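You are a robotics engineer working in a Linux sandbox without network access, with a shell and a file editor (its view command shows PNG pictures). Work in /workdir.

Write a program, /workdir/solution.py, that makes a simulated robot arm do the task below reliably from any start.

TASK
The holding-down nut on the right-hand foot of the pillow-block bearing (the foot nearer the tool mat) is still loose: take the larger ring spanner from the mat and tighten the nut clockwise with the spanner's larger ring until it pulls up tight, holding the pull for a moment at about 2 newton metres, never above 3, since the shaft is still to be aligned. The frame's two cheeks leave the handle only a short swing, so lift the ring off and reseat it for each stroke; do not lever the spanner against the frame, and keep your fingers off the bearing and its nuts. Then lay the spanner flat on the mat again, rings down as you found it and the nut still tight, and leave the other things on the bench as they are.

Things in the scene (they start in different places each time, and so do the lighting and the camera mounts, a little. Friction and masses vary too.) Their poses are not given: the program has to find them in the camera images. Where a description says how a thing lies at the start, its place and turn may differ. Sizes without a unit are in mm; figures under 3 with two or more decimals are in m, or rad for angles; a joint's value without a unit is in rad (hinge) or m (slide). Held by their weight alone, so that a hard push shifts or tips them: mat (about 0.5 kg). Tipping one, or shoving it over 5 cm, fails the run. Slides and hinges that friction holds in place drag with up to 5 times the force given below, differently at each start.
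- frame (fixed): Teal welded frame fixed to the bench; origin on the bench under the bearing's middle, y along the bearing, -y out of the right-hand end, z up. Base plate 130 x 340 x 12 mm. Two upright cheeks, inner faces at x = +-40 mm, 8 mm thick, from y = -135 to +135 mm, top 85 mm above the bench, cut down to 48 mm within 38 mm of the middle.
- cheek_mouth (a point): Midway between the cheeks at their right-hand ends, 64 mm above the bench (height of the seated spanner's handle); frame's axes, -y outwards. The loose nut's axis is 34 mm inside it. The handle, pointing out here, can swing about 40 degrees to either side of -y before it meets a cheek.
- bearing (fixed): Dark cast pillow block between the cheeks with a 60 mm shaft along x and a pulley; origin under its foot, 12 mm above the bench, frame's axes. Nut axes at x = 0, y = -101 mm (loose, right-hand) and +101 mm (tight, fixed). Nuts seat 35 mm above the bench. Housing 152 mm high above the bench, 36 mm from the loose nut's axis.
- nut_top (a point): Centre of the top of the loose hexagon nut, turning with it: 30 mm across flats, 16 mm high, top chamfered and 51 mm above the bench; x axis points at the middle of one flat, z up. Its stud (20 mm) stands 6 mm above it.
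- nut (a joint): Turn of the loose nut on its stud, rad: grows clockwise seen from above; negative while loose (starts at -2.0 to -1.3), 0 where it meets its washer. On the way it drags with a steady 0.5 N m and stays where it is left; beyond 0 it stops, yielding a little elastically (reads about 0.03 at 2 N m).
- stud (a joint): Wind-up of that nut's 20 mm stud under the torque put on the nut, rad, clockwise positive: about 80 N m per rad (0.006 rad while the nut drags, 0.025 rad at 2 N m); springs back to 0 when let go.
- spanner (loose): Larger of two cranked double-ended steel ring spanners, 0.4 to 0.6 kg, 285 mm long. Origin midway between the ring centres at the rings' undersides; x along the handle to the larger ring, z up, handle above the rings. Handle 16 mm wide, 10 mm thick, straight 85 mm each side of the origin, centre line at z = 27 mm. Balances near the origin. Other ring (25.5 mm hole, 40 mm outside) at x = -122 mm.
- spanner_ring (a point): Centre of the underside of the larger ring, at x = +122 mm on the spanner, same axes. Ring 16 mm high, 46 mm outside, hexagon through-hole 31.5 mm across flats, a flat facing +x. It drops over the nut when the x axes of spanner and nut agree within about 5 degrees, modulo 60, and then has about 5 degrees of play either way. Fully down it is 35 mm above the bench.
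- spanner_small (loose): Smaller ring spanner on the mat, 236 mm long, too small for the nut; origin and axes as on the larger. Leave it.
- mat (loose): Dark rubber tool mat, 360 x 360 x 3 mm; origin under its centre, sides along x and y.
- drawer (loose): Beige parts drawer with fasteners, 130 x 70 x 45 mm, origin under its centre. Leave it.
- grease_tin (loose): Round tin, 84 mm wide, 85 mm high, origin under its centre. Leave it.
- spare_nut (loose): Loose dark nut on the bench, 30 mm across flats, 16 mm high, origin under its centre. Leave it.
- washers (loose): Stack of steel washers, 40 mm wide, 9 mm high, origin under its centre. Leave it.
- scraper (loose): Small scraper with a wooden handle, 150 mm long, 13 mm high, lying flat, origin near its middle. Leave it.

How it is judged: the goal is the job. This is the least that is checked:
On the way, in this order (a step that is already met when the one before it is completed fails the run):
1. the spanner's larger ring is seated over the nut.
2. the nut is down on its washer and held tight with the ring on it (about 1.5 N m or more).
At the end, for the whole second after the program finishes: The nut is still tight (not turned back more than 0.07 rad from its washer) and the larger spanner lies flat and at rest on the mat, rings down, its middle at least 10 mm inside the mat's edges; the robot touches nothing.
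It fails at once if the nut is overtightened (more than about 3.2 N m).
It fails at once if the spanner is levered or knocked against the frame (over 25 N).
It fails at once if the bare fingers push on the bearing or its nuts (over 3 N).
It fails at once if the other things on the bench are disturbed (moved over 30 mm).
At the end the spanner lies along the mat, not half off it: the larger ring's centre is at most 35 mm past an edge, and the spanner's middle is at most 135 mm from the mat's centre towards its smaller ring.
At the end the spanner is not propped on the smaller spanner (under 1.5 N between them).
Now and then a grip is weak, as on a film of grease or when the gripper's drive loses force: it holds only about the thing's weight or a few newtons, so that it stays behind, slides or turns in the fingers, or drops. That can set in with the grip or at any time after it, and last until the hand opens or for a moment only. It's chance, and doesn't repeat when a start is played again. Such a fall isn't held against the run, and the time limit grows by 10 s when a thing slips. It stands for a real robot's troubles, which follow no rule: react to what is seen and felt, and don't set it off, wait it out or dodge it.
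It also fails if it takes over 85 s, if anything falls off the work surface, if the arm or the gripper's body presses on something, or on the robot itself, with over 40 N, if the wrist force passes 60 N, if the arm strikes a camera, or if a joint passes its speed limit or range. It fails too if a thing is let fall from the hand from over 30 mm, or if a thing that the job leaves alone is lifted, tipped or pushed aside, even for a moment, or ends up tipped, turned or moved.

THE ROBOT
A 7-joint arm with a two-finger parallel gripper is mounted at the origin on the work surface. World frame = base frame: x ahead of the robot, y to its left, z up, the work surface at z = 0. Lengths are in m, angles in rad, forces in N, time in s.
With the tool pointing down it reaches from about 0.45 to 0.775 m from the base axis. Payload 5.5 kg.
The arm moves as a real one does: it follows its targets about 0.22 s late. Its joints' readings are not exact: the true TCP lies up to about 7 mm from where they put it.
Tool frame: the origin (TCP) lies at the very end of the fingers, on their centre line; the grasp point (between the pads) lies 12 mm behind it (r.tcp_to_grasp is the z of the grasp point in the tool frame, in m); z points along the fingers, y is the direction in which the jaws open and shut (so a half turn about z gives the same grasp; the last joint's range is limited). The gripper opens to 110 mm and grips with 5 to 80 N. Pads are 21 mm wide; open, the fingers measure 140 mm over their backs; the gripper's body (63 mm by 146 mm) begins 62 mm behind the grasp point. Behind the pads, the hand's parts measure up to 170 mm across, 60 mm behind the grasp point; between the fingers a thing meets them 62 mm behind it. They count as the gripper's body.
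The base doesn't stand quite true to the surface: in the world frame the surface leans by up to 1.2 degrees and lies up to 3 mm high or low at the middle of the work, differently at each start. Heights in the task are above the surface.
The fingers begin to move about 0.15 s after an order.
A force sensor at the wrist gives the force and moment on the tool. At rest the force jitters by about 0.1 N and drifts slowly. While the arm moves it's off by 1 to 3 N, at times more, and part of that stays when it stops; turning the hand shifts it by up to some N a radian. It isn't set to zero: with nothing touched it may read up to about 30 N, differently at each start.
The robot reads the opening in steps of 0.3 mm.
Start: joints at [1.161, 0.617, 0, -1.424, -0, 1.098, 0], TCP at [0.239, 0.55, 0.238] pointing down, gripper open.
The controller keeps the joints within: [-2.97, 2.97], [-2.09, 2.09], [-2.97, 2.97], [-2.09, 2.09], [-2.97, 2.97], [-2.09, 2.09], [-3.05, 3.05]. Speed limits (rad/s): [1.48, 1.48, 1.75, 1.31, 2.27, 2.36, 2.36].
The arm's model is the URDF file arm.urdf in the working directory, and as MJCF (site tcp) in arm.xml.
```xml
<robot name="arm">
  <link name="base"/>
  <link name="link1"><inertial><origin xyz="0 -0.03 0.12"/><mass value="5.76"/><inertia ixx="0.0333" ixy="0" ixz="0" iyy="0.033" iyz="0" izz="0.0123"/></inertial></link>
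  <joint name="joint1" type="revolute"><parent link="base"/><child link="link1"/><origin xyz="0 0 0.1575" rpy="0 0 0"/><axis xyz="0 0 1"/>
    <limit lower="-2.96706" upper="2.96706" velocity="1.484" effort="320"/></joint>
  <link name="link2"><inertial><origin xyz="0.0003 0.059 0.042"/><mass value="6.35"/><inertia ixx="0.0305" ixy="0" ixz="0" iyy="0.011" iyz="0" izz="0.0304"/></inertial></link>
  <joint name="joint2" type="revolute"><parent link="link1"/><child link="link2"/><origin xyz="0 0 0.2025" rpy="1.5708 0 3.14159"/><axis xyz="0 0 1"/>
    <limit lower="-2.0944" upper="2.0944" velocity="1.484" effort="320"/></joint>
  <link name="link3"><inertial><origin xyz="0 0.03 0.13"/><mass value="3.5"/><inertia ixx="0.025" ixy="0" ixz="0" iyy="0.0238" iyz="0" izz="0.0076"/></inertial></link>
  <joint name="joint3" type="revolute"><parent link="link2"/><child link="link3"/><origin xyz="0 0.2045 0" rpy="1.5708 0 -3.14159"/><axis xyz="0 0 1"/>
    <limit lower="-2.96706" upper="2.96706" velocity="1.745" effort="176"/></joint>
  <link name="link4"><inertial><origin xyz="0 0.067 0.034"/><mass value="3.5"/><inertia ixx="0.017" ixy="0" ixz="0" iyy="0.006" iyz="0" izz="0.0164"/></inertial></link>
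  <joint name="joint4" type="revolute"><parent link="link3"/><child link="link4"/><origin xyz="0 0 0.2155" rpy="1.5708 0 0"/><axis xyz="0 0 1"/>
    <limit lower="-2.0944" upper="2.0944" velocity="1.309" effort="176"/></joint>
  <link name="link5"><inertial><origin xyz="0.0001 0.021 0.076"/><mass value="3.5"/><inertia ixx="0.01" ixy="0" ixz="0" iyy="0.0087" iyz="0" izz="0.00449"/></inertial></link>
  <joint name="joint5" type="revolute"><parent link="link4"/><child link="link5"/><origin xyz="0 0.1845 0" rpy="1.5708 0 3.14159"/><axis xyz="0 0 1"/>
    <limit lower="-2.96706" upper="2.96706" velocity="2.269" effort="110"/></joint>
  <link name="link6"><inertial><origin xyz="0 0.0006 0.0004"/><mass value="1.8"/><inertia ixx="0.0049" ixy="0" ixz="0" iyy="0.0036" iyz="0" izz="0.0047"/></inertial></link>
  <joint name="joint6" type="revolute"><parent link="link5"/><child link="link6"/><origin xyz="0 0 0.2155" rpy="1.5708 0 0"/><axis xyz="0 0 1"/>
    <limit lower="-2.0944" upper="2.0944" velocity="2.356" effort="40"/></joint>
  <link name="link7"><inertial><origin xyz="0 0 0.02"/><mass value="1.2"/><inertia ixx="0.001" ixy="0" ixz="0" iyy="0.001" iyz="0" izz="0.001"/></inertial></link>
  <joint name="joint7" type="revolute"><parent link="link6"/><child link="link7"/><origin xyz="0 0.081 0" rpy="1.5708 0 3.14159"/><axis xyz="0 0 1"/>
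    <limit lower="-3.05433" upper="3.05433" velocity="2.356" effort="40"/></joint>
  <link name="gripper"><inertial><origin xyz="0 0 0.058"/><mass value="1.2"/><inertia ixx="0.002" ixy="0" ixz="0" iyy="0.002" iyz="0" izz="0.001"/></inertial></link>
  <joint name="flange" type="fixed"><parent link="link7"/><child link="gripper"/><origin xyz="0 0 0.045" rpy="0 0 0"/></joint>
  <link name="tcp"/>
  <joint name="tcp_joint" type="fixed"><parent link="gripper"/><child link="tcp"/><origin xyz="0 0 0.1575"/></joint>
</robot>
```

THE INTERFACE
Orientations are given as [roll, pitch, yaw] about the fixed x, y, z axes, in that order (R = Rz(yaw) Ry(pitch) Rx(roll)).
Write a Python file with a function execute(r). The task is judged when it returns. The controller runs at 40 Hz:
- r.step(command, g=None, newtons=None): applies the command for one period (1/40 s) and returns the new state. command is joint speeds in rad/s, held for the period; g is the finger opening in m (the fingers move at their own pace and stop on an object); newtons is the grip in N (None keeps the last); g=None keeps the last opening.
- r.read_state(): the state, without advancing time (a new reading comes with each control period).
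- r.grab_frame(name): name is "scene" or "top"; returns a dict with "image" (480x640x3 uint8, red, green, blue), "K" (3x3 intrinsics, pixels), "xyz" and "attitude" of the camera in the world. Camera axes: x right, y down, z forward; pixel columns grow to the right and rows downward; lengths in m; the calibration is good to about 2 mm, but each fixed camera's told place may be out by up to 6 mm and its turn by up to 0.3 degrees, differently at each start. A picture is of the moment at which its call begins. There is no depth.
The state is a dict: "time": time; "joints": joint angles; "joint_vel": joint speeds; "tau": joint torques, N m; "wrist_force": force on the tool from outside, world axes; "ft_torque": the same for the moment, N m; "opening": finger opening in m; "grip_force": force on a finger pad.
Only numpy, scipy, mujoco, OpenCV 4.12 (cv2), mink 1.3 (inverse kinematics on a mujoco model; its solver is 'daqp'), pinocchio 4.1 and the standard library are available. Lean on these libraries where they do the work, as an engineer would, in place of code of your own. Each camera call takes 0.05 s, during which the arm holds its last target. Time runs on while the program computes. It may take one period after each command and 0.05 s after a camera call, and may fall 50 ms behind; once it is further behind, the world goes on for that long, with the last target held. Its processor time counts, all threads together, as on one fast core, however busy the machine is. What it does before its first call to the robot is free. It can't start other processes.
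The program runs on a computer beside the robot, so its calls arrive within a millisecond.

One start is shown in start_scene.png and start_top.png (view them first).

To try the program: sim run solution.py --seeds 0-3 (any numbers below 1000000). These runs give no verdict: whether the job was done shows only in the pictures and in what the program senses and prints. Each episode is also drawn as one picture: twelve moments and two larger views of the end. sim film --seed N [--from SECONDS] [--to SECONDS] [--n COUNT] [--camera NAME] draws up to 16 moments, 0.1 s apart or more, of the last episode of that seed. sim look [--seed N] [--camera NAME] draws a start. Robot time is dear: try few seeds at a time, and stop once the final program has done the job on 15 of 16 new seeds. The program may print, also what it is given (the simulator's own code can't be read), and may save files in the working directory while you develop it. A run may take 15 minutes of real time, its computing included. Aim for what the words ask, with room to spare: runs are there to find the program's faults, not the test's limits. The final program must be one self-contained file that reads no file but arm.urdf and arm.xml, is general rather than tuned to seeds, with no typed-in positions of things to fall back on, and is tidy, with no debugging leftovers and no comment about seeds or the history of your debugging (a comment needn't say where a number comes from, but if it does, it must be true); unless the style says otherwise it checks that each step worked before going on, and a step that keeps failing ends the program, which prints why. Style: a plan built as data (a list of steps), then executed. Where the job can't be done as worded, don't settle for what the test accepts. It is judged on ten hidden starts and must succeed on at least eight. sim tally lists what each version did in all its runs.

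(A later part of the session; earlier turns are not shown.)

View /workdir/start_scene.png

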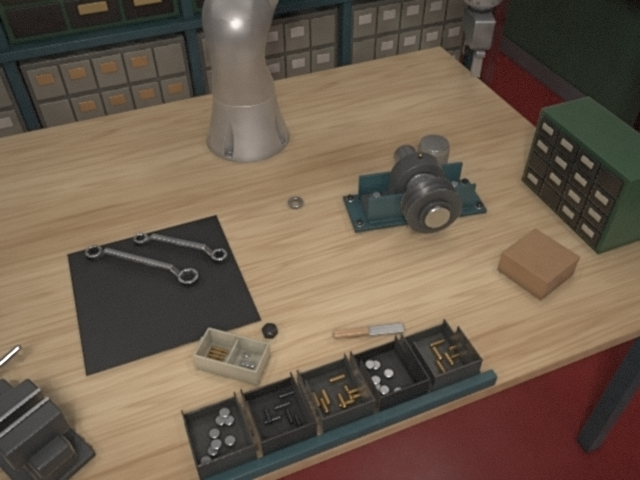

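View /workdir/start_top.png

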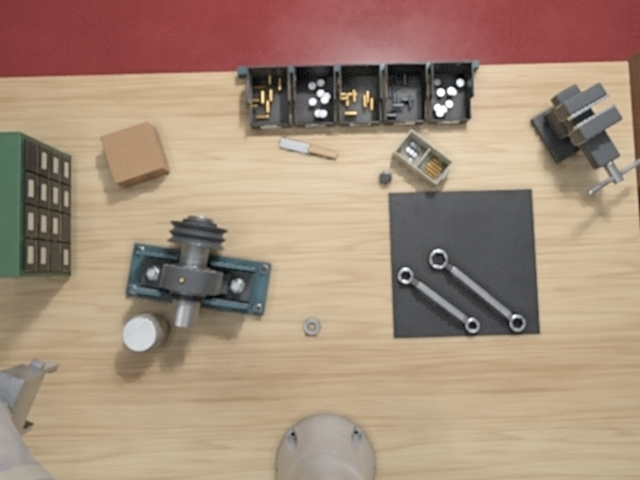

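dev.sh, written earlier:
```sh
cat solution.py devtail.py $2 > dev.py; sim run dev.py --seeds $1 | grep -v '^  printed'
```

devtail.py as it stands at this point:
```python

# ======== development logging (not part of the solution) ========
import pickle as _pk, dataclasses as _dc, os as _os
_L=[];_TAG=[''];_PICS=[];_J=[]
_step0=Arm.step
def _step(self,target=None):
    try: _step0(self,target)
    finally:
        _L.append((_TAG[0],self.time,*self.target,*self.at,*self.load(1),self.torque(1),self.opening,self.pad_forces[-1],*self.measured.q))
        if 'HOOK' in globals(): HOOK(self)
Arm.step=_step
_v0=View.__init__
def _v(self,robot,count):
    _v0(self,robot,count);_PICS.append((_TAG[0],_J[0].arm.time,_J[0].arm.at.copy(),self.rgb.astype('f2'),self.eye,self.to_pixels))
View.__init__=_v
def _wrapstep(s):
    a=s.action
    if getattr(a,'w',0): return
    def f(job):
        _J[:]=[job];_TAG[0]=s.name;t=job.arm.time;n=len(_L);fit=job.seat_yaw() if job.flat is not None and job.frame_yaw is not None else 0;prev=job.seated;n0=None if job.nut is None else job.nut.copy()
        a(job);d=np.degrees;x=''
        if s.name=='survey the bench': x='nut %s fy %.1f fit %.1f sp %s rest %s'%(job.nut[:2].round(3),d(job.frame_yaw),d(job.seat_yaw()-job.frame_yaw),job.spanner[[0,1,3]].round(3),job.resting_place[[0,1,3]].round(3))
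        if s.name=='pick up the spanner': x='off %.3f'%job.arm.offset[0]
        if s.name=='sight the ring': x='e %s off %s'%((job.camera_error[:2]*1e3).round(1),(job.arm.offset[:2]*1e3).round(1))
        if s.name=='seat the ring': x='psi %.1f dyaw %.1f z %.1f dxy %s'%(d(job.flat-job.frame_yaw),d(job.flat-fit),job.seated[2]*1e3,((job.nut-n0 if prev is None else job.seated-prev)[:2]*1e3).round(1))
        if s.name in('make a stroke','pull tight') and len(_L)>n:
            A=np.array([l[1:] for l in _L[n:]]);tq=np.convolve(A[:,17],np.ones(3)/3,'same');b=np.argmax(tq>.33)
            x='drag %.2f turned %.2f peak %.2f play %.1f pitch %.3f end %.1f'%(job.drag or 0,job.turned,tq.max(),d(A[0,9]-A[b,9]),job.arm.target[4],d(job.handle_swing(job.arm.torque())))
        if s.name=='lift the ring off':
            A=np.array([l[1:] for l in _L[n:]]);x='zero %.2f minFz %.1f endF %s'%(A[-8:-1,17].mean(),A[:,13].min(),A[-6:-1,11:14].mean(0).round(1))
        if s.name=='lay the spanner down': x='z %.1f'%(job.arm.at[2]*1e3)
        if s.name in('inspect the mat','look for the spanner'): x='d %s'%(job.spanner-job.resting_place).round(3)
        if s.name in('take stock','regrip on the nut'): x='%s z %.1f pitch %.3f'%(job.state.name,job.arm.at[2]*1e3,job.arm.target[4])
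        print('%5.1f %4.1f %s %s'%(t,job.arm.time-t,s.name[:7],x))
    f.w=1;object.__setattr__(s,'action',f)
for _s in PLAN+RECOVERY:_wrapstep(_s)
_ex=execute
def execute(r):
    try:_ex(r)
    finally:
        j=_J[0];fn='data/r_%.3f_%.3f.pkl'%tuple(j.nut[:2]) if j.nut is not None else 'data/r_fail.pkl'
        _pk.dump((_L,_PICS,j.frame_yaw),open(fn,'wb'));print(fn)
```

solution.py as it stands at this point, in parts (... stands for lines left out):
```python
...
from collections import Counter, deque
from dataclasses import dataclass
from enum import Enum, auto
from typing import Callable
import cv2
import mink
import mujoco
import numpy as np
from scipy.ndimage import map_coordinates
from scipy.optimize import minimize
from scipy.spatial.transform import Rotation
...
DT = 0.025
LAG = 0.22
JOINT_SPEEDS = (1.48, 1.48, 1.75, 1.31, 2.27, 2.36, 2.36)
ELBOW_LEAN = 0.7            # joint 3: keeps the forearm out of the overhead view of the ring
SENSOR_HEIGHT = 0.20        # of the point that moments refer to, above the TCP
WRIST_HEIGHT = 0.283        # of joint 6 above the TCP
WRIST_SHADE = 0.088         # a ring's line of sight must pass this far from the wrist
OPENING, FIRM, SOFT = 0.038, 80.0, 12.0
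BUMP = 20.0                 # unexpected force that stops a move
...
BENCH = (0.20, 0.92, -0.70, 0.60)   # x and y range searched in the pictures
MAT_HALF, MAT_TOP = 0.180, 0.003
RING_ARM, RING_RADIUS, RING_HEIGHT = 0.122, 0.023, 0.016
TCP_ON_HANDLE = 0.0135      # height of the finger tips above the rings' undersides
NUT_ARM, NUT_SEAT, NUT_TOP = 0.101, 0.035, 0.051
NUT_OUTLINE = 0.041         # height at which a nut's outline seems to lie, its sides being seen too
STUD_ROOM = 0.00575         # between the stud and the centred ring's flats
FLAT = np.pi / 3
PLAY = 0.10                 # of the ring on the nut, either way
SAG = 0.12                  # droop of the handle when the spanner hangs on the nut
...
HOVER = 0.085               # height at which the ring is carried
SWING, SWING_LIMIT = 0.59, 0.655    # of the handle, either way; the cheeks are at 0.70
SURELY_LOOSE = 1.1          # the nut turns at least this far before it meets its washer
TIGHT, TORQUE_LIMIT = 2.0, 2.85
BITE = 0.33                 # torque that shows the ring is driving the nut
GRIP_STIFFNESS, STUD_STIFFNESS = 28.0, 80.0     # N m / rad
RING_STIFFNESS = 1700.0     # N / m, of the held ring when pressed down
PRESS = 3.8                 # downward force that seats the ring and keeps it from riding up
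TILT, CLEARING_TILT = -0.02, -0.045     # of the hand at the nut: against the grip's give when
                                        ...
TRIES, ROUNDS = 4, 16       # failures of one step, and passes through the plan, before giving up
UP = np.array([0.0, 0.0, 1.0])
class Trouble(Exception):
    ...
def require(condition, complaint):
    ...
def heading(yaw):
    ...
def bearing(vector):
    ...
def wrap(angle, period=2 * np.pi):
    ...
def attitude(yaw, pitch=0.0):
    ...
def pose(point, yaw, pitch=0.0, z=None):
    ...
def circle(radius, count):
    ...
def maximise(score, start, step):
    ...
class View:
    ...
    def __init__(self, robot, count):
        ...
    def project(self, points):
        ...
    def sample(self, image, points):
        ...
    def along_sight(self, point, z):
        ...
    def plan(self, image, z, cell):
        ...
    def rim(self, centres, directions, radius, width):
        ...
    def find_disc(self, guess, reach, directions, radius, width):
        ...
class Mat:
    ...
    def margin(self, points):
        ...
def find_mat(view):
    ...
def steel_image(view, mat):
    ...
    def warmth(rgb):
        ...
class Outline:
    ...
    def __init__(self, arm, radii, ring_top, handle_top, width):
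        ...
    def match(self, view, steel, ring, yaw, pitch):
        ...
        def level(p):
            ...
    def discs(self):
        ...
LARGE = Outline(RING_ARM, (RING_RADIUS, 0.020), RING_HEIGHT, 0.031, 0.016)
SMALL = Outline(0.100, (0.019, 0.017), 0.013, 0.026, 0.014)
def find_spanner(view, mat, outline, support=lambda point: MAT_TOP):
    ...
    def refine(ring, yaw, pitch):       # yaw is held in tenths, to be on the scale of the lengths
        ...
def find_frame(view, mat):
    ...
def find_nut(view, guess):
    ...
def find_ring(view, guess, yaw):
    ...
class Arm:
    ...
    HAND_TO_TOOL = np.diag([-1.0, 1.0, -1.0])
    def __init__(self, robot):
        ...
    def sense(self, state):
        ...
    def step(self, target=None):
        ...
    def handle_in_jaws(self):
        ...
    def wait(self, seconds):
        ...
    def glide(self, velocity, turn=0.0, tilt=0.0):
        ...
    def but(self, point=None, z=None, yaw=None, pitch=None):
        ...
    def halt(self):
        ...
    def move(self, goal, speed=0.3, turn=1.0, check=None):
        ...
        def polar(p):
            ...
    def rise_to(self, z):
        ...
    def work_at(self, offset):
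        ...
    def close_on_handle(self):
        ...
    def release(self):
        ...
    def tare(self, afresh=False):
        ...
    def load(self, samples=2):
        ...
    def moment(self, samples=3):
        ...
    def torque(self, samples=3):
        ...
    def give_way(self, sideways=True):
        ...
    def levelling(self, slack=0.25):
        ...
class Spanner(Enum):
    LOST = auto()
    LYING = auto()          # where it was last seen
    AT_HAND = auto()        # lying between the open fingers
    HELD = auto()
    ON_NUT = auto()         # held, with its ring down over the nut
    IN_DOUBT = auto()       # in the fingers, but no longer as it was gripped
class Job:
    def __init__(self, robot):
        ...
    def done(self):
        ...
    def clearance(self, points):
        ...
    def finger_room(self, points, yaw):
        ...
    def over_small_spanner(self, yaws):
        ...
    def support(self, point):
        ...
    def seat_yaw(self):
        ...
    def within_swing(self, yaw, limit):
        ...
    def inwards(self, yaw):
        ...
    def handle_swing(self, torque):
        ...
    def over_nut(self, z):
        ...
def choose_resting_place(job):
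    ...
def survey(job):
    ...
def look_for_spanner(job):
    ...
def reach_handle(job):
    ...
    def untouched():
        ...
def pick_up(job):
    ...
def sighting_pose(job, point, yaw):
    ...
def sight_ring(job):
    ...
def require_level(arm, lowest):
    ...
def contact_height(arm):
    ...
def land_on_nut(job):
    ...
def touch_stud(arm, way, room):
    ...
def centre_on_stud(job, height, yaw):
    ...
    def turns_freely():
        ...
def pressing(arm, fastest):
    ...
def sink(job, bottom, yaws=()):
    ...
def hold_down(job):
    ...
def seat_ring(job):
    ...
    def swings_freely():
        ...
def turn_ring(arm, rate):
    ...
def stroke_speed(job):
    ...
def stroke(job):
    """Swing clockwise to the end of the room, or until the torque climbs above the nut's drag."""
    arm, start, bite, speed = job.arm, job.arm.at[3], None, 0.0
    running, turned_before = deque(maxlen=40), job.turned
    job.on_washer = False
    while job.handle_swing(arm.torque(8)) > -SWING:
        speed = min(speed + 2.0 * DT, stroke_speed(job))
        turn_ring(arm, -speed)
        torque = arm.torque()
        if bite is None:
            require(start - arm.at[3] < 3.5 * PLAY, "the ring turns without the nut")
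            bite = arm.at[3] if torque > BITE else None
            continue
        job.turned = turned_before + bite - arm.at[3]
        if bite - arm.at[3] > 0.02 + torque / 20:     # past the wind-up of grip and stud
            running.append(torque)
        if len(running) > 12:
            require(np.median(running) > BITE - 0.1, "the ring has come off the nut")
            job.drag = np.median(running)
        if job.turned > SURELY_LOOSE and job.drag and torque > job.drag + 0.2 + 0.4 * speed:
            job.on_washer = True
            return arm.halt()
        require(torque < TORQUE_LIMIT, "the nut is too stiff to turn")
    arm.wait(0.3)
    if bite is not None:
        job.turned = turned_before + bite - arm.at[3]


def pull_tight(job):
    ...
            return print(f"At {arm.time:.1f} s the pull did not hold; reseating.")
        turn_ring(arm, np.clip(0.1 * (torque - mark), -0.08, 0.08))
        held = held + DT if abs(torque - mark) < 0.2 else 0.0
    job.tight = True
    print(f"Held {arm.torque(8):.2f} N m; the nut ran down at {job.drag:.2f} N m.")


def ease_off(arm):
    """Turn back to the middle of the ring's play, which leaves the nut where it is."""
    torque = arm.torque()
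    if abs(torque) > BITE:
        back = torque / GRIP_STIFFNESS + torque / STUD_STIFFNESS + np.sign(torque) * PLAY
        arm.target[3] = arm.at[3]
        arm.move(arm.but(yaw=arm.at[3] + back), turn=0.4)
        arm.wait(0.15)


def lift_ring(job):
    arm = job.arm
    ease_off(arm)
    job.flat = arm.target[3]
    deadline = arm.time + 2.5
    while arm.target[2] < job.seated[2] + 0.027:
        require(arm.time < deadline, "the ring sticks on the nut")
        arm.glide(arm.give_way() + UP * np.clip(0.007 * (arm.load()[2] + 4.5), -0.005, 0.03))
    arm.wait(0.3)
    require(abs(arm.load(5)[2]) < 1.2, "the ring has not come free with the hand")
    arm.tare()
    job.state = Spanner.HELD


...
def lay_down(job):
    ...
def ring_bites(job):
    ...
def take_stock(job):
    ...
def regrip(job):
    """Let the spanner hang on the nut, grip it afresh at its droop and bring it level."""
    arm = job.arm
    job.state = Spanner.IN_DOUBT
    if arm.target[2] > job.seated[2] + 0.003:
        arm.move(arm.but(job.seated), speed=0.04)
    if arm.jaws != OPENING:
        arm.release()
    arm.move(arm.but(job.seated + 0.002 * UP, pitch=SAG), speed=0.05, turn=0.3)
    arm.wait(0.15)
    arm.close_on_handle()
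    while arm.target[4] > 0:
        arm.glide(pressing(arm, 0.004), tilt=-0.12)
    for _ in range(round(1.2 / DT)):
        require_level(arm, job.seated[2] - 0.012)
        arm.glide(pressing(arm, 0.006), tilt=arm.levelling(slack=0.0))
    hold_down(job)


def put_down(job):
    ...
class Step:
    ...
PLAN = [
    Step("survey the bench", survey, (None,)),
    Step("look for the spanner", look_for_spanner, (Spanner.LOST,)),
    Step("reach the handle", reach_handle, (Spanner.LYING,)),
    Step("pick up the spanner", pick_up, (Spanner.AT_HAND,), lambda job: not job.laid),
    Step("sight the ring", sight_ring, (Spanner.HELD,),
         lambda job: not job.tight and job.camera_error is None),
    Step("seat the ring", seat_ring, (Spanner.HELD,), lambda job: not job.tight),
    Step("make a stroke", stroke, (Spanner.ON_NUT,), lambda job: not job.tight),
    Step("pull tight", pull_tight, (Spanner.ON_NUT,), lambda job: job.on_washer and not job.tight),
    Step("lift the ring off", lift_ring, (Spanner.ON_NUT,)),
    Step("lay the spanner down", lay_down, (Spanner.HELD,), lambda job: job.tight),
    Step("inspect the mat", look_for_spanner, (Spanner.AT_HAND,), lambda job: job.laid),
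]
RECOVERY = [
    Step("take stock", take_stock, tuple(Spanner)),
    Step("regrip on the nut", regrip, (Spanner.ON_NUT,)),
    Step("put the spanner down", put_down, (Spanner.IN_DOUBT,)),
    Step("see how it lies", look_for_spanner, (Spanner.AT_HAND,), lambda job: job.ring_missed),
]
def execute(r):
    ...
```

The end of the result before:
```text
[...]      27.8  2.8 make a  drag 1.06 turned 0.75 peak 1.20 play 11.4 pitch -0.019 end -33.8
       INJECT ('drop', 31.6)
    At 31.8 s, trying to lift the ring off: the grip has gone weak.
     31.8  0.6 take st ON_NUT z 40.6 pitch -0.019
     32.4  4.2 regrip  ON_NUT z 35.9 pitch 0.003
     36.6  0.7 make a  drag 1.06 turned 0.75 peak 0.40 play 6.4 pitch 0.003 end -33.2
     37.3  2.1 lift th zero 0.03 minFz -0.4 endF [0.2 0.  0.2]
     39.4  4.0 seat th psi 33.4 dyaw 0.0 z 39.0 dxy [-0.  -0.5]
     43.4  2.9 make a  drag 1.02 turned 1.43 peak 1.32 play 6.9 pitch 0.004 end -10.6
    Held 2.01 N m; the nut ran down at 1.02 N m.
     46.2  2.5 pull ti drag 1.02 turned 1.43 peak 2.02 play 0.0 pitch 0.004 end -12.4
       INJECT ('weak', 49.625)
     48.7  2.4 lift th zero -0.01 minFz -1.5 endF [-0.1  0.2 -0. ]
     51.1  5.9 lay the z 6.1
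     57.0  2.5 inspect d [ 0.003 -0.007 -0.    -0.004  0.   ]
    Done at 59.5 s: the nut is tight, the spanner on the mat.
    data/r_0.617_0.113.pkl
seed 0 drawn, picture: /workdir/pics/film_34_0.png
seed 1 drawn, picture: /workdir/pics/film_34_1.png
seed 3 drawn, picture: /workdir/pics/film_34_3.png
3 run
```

```bash
cd /workdir; python3 - <<'E'
s=open('solution.py').read()
def rep(a,b):
    global s
    assert s.count(a)==1,(s.count(a),a); s=s.replace(a,b)
rep('''    ease_off(arm)
    return True
''','''    ease_off(arm)
    job.flat = arm.target[3]
    return True
''')
rep('''        job.turned = turned_before + bite - arm.at[3]
        if bite''','''        job.turned = turned_before + bite - arm.at[3]
        job.flat = arm.at[3] + torque / GRIP_STIFFNESS + PLAY
        if bite''')
rep('''    arm.move(arm.but(job.seated + 0.002 * UP, pitch=SAG), speed=0.05, turn=0.3)
''','''    axis = arm.target[:3].copy()
    arm.move(arm.but(z=job.seated[2] + 0.002, pitch=SAG), speed=0.05, turn=0.3)
''')
rep('''tilt=arm.levelling(slack=0.0))
''','''tilt=arm.levelling(slack=0.0))
    # The nut has not moved, so what the hand had to give way is a shift in the grip.
    arm.work_at(arm.offset + [(axis - arm.target[:3]) @ heading(arm.target[3]), 0, 0])
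''')
open('solution.py','w').write(s)
d=open('devtail.py').read()
d=d.replace("        j=_J[0];fn=","""        j=_J[0]
        try:
            v=View(r,3);a=find_spanner(j.view,j.mat,SMALL);b=find_spanner(v,j.mat,SMALL)
            print('small moved',((b-a)[[0,1]]*1e3).round(1),round(wrap(b[3]-a[3],np.pi),3),'nut angle',np.degrees(wrap(find_nut(v,j.nut)[1]-j.frame_yaw,FLAT)).round(1),'max Fz',max(l[14] for l in _L).round(1))
        except Exception as e: print(e)
        fn=""")
open('devtail.py','w').write(d)
E
sh dev.sh 10-17 | grep -v -e 'reach t' -e 'pick up off 0.122' -e drawn | cut -c1-150
```

```text
seed 10: ran (50.29 s, 0.62 s of it while the program computed)
  peaks (forces smoothed over 0.04 s; joint_speed as a share of its limit): {'wrist_N': 11.85, 'joint_speed': 0.77}
      0.0  0.0 survey  nut [0.503 0.092] fy 81.5 fit 24.9 sp [ 0.439 -0.283  1.134] rest [ 0.405 -0.325  1.134]
      8.9  4.0 sight t e [0.8 1.7] off [122.2   0.7]
     12.9  9.6 seat th psi 24.9 dyaw -0.0 z 36.2 dxy [ 0.8 -1.6]
     22.4  3.1 make a  drag 1.10 turned 0.97 peak 1.15 play 4.3 pitch -0.020 end -33.8
     25.5  2.2 lift th zero 0.05 minFz -1.0 endF [ 0.  -0.2  0.1]
     27.7  4.1 seat th psi 33.3 dyaw 0.0 z 36.6 dxy [-0.1 -0.1]
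     31.8  3.2 make a  drag 0.95 turned 1.67 peak 1.25 play 6.4 pitch -0.019 end -11.0
    Held 1.99 N m; the nut ran down at 0.95 N m.
     34.9  2.5 pull ti drag 0.95 turned 1.67 peak 2.07 play 0.0 pitch -0.019 end -12.8
     37.5  2.3 lift th zero -0.11 minFz -1.0 endF [-0.3 -0.1 -0.1]
     39.8  6.2 lay the z 3.3
     46.0  2.5 inspect d [ 0.    -0.    -0.    -0.004  0.   ]
    Done at 48.4 s: the nut is tight, the spanner on the mat.
    small moved [0.4 0.6] 0.003 nut angle 0.6 max Fz 16.5
    data/r_0.504_0.090.pkl
seed 11: ran (51.67 s, 0.69 s of it while the program computed)
  peaks (forces smoothed over 0.04 s; joint_speed as a share of its limit): {'wrist_N': 15.26, 'joint_speed': 0.76}
      0.0  0.0 survey  nut [0.504 0.199] fy 79.5 fit 15.8 sp [ 0.455 -0.295  1.202] rest [ 0.416 -0.328  1.202]
      8.9  4.4 sight t e [-2.4 -0.3] off [126.2   0.7]
     13.3  9.8 seat th psi 15.8 dyaw -0.0 z 32.7 dxy [-0.4 -1. ]
     23.2  2.7 make a  drag 0.97 turned 0.75 peak 1.06 play 7.5 pitch -0.017 end -34.1
     25.9  2.1 lift th zero -0.04 minFz -0.6 endF [-0.3  0.1  0.4]
     28.0  4.2 seat th psi 32.9 dyaw 0.0 z 32.9 dxy [ 0.  -0.3]
     32.2  2.8 make a  drag 1.01 turned 1.44 peak 1.33 play 7.0 pitch -0.016 end -11.2
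    Held 1.94 N m; the nut ran down at 1.01 N m.
     35.0  3.3 pull ti drag 1.01 turned 1.44 peak 1.96 play 0.0 pitch -0.016 end -15.4
     38.4  2.3 lift th zero 0.01 minFz -0.7 endF [ 0.2 -0.   0.1]
     40.6  6.7 lay the z 3.1
     47.3  2.5 inspect d [-0.004 -0.003 -0.    -0.007  0.   ]
    Done at 49.8 s: the nut is tight, the spanner on the mat.
    small moved [0.9 0.1] 0.001 nut angle -4.2 max Fz 21.7
    data/r_0.504_0.198.pkl
seed 12: ran (59.78 s, 0.78 s of it while the program computed)
  peaks (forces smoothed over 0.04 s; joint_speed as a share of its limit): {'wrist_N': 12.9, 'joint_speed': 0.76}
      0.0  0.0 survey  nut [0.557 0.121] fy 82.7 fit -19.4 sp [ 0.46  -0.284  1.216] rest [ 0.463 -0.324  1.116]
      8.9  4.1 sight t e [2.9 4.5] off [119.8  -0.3]
     13.0  9.4 seat th psi -19.4 dyaw 0.0 z 33.0 dxy [-0.8  0.6]
     22.4  1.1 make a  drag 0.00 turned 0.21 peak 1.11 play 3.8 pitch -0.020 end -34.4
     23.5  2.2 lift th zero -0.02 minFz -0.6 endF [ 0.3 -0.   0.5]
     25.7  4.2 seat th psi 32.6 dyaw 0.0 z 33.2 dxy [ 0.3 -0.1]
     29.9  3.6 make a  drag 1.03 turned 1.28 peak 1.22 play 6.4 pitch -0.019 end -34.2
     33.6  2.2 lift th zero 0.01 minFz -0.6 endF [ 0.1 -0.2  0. ]
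     35.7  4.2 seat th psi 32.6 dyaw 0.0 z 33.2 dxy [ 0.  -0.2]
     40.0  4.3 make a  drag 1.10 turned 1.98 peak 1.44 play 6.0 pitch -0.019 end -10.8
    Held 1.98 N m; the nut ran down at 1.10 N m.
     44.2  2.5 pull ti drag 1.10 turned 1.98 peak 2.08 play 0.0 pitch -0.019 end -12.7
     46.8  2.3 lift th zero 0.06 minFz -0.8 endF [-0.1  0.   0.1]
     49.1  6.3 lay the z 3.2
     55.4  2.5 inspect d [ 0.003  0.001 -0.    -0.005  0.   ]
    Done at 57.9 s: the nut is tight, the spanner on the mat.
    small moved [-0.1 -0.1] 0.001 nut angle -8.3 max Fz 18.2
    data/r_0.556_0.121.pkl
seed 13: ran (47.98 s, 0.6 s of it while the program computed)
  peaks (forces smoothed over 0.04 s; joint_speed as a share of its limit): {'wrist_N': 11.68, 'joint_speed': 0.76}
      0.0  0.0 survey  nut [0.582 0.042] fy 84.5 fit 24.8 sp [ 0.467 -0.28   1.325] rest [ 0.453 -0.337  1.325]
      8.9  3.8 sight t e [9.9 4.6] off [117.6  -0.5]
     12.7  9.2 seat th psi 24.8 dyaw -0.0 z 34.8 dxy [-0.5  1.5]
     22.0  3.0 make a  drag 0.90 turned 1.01 peak 0.98 play 1.6 pitch -0.019 end -34.0
     25.0  2.1 lift th zero 0.01 minFz -1.0 endF [ 0.  -0.3  0.2]
     27.1  4.2 seat th psi 32.9 dyaw 0.0 z 34.6 dxy [-0.2 -0.2]
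     31.3  3.1 make a  drag 0.92 turned 1.70 peak 1.27 play 6.4 pitch -0.019 end -10.7
    Held 1.99 N m; the nut ran down at 0.92 N m.
     34.4  2.4 pull ti drag 0.92 turned 1.70 peak 2.05 play 0.0 pitch -0.019 end -12.8
     36.8  2.3 lift th zero 0.03 minFz -1.0 endF [ 0.1 -0.1  0. ]
     39.1  4.6 lay the z 14.4
     43.6  2.5 inspect d [ 0.007  0.002 -0.    -0.003  0.   ]
    Done at 46.2 s: the nut is tight, the spanner on the mat.
    small moved [-0.  -0.1] 0.0 nut angle -6.3 max Fz 12.5
    data/r_0.581_0.043.pkl
seed 14: ran (51.63 s, 0.71 s of it while the program computed)
  peaks (forces smoothed over 0.04 s; joint_speed as a share of its limit): {'wrist_N': 13.67, 'joint_speed': 0.77}
      0.0  0.0 survey  nut [0.528 0.214] fy 98.8 fit 24.2 sp [ 0.445 -0.293  1.027] rest [ 0.425 -0.312  0.927]
      9.0  4.5 sight t e [5.  4.3] off [119.4   0.3]
     13.5 10.1 seat th psi 24.2 dyaw 0.0 z 32.7 dxy [-2.5 -0.8]
     23.6  3.0 make a  drag 0.99 turned 0.85 peak 1.11 play 10.8 pitch -0.017 end -34.3
     26.6  2.1 lift th zero -0.01 minFz -0.6 endF [-0.1 -0.1  0.3]
     28.8  4.3 seat th psi 32.7 dyaw 0.0 z 32.7 dxy [-0.1  0.2]
     33.0  3.0 make a  drag 1.00 turned 1.53 peak 1.33 play 6.9 pitch -0.016 end -11.3
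    Held 2.01 N m; the nut ran down at 1.00 N m.
     36.1  2.4 pull ti drag 1.00 turned 1.53 peak 2.05 play 0.0 pitch -0.016 end -13.7
     38.5  2.2 lift th zero -0.03 minFz -0.8 endF [-0.2  0.1  0.3]
     40.7  6.8 lay the z 3.0
     47.5  2.4 inspect d [ 0.005 -0.    -0.    -0.001  0.   ]
    Done at 49.9 s: the nut is tight, the spanner on the mat.
    small moved [ 0. -0.] -0.0 nut angle 1.8 max Fz 20.9
    data/r_0.526_0.213.pkl
seed 15: ran (59.93 s, 1.13 s of it while the program computed)
  peaks (forces smoothed over 0.04 s; joint_speed as a share of its limit): {'wrist_N': 11.42, 'joint_speed': 0.76}
      0.0  0.0 survey  nut [0.553 0.106] fy 79.8 fit -13.9 sp [ 0.444 -0.285  1.339] rest [ 0.45  -0.341  1.339]
      9.3  4.0 sight t e [ 4.6 -1.4] off [124.3  -0.5]
     13.3  9.2 seat th psi -13.9 dyaw 0.0 z 38.4 dxy [-0.4 -0.1]
     22.5  1.4 make a  drag 0.00 turned 0.18 peak 1.11 play 11.4 pitch -0.020 end -34.5
     23.9  2.2 lift th zero 0.03 minFz -1.1 endF [ 0.2  0.1 -0.2]
     26.1  4.2 seat th psi 32.6 dyaw 0.0 z 38.5 dxy [-0.1 -0.1]
     30.3  3.5 make a  drag 1.04 turned 1.24 peak 1.13 play 6.9 pitch -0.021 end -33.9
     33.8  2.2 lift th zero -0.01 minFz -1.0 endF [ 0.1  0.2 -0.2]
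     35.9  4.2 seat th psi 32.9 dyaw 0.0 z 38.5 dxy [0. 0.]
     40.1  4.0 make a  drag 1.00 turned 1.93 peak 1.33 play 6.3 pitch -0.021 end -11.0
    Held 2.01 N m; the nut ran down at 1.00 N m.
     44.2  2.3 pull ti drag 1.00 turned 1.93 peak 2.03 play 0.0 pitch -0.021 end -12.8
     46.5  2.3 lift th zero -0.04 minFz -1.1 endF [-0.2  0.   0. ]
     48.7  6.6 lay the z 1.9
     55.3  2.6 inspect d [ 0.004 -0.003 -0.    -0.002  0.   ]
    Done at 58.0 s: the nut is tight, the spanner on the mat.
    small moved [0.  0.1] 0.0 nut angle 0.1 max Fz 17.6
    data/r_0.553_0.105.pkl
seed 16: ran (50.41 s, 0.73 s of it while the program computed)
  peaks (forces smoothed over 0.04 s; joint_speed as a share of its limit): {'wrist_N': 14.17, 'joint_speed': 0.77}
      0.0  0.0 survey  nut [0.587 0.058] fy 86.0 fit 21.1 sp [ 0.421 -0.298  1.278] rest [ 0.416 -0.337  1.178]
      9.1  4.0 sight t e [-0.7 -4.3] off [131.6   0.5]
     13.1  9.5 seat th psi 21.1 dyaw -0.0 z 31.5 dxy [-0.2  0.6]
     22.6  2.9 make a  drag 0.91 turned 0.83 peak 0.96 play 8.0 pitch -0.020 end -34.1
     25.5  2.2 lift th zero 0.01 minFz -0.9 endF [-0.3 -0.4  0.5]
     27.7  4.2 seat th psi 32.8 dyaw 0.0 z 31.8 dxy [0.6 0.1]
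     31.9  2.8 make a  drag 0.91 turned 1.53 peak 1.28 play 5.9 pitch -0.019 end -10.5
    Held 1.99 N m; the nut ran down at 0.91 N m.
     34.7  2.8 pull ti drag 0.91 turned 1.53 peak 2.05 play 0.0 pitch -0.019 end -12.8
     37.5  2.3 lift th zero 0.01 minFz -1.2 endF [ 0.2 -0.3  0.3]
     39.8  6.4 lay the z 3.3
     46.1  2.5 inspect d [-0.002 -0.01  -0.    -0.004  0.   ]
    Done at 48.6 s: the nut is tight, the spanner on the mat.
    small moved [0.  0.1] 0.0 nut angle -7.9 max Fz 20.4
    data/r_0.587_0.058.pkl
seed 17: ran (94.48 s, 0.78 s of it while the program computed)
  peaks (forces smoothed over 0.04 s; joint_speed as a share of its limit): {'wrist_N': 16.95, 'joint_speed': 0.78}
      0.0  0.0 survey  nut [0.588 0.128] fy 87.1 fit 29.9 sp [ 0.368 -0.346  1.164] rest [ 0.374 -0.336  1.164]
    At 8.8 s, trying to pick up the spanner: the grip has gone weak.
      8.8  0.2 take st IN_DOUBT z 57.4 pitch -0.000
      8.9  3.5 put the 
     15.5  4.4 sight t e [-2.5  3.5] off [121.7   0.9]
    At 29.2 s, trying to seat the ring: the ring is caught on the nut.
     29.2  0.2 take st IN_DOUBT z 47.0 pitch -0.020
     29.4  6.8 put the 
     39.1  4.4 sight t e [-2.9  3.7] off [121.6   0.7]
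    At 59.8 s, trying to seat the ring: the ring does not drop over the nut.
     59.8  1.0 take st ON_NUT z 43.3 pitch -0.019
     60.8  5.1 regrip  ON_NUT z 36.0 pitch -0.004
     65.8  3.6 make a  drag 0.69 turned 1.17 peak 0.77 play 5.9 pitch -0.005 end -34.5
     69.5  2.1 lift th zero 0.06 minFz -1.1 endF [ 0.1 -0.2 -0.1]
     71.6  4.2 seat th psi 32.3 dyaw 0.0 z 38.6 dxy [-0.  -0.3]
     75.8  3.1 make a  drag 0.56 turned 1.83 peak 0.96 play 7.3 pitch -0.004 end -11.1
    Held 2.01 N m; the nut ran down at 0.56 N m.
     78.9  2.2 pull ti drag 0.56 turned 1.83 peak 2.05 play 0.0 pitch -0.004 end -13.3
     81.1  2.3 lift th zero -0.02 minFz -0.6 endF [ 0.1 -0.2  0.2]
     83.4  6.7 lay the z 2.7
     90.1  2.5 inspect d [-0.004  0.001 -0.    -0.005  0.   ]
    Done at 92.6 s: the nut is tight, the spanner on the mat.
    small moved [0.2 0.9] -0.001 nut angle 0.9 max Fz 21.4
    data/r_0.588_0.128.pkl
8 run
```

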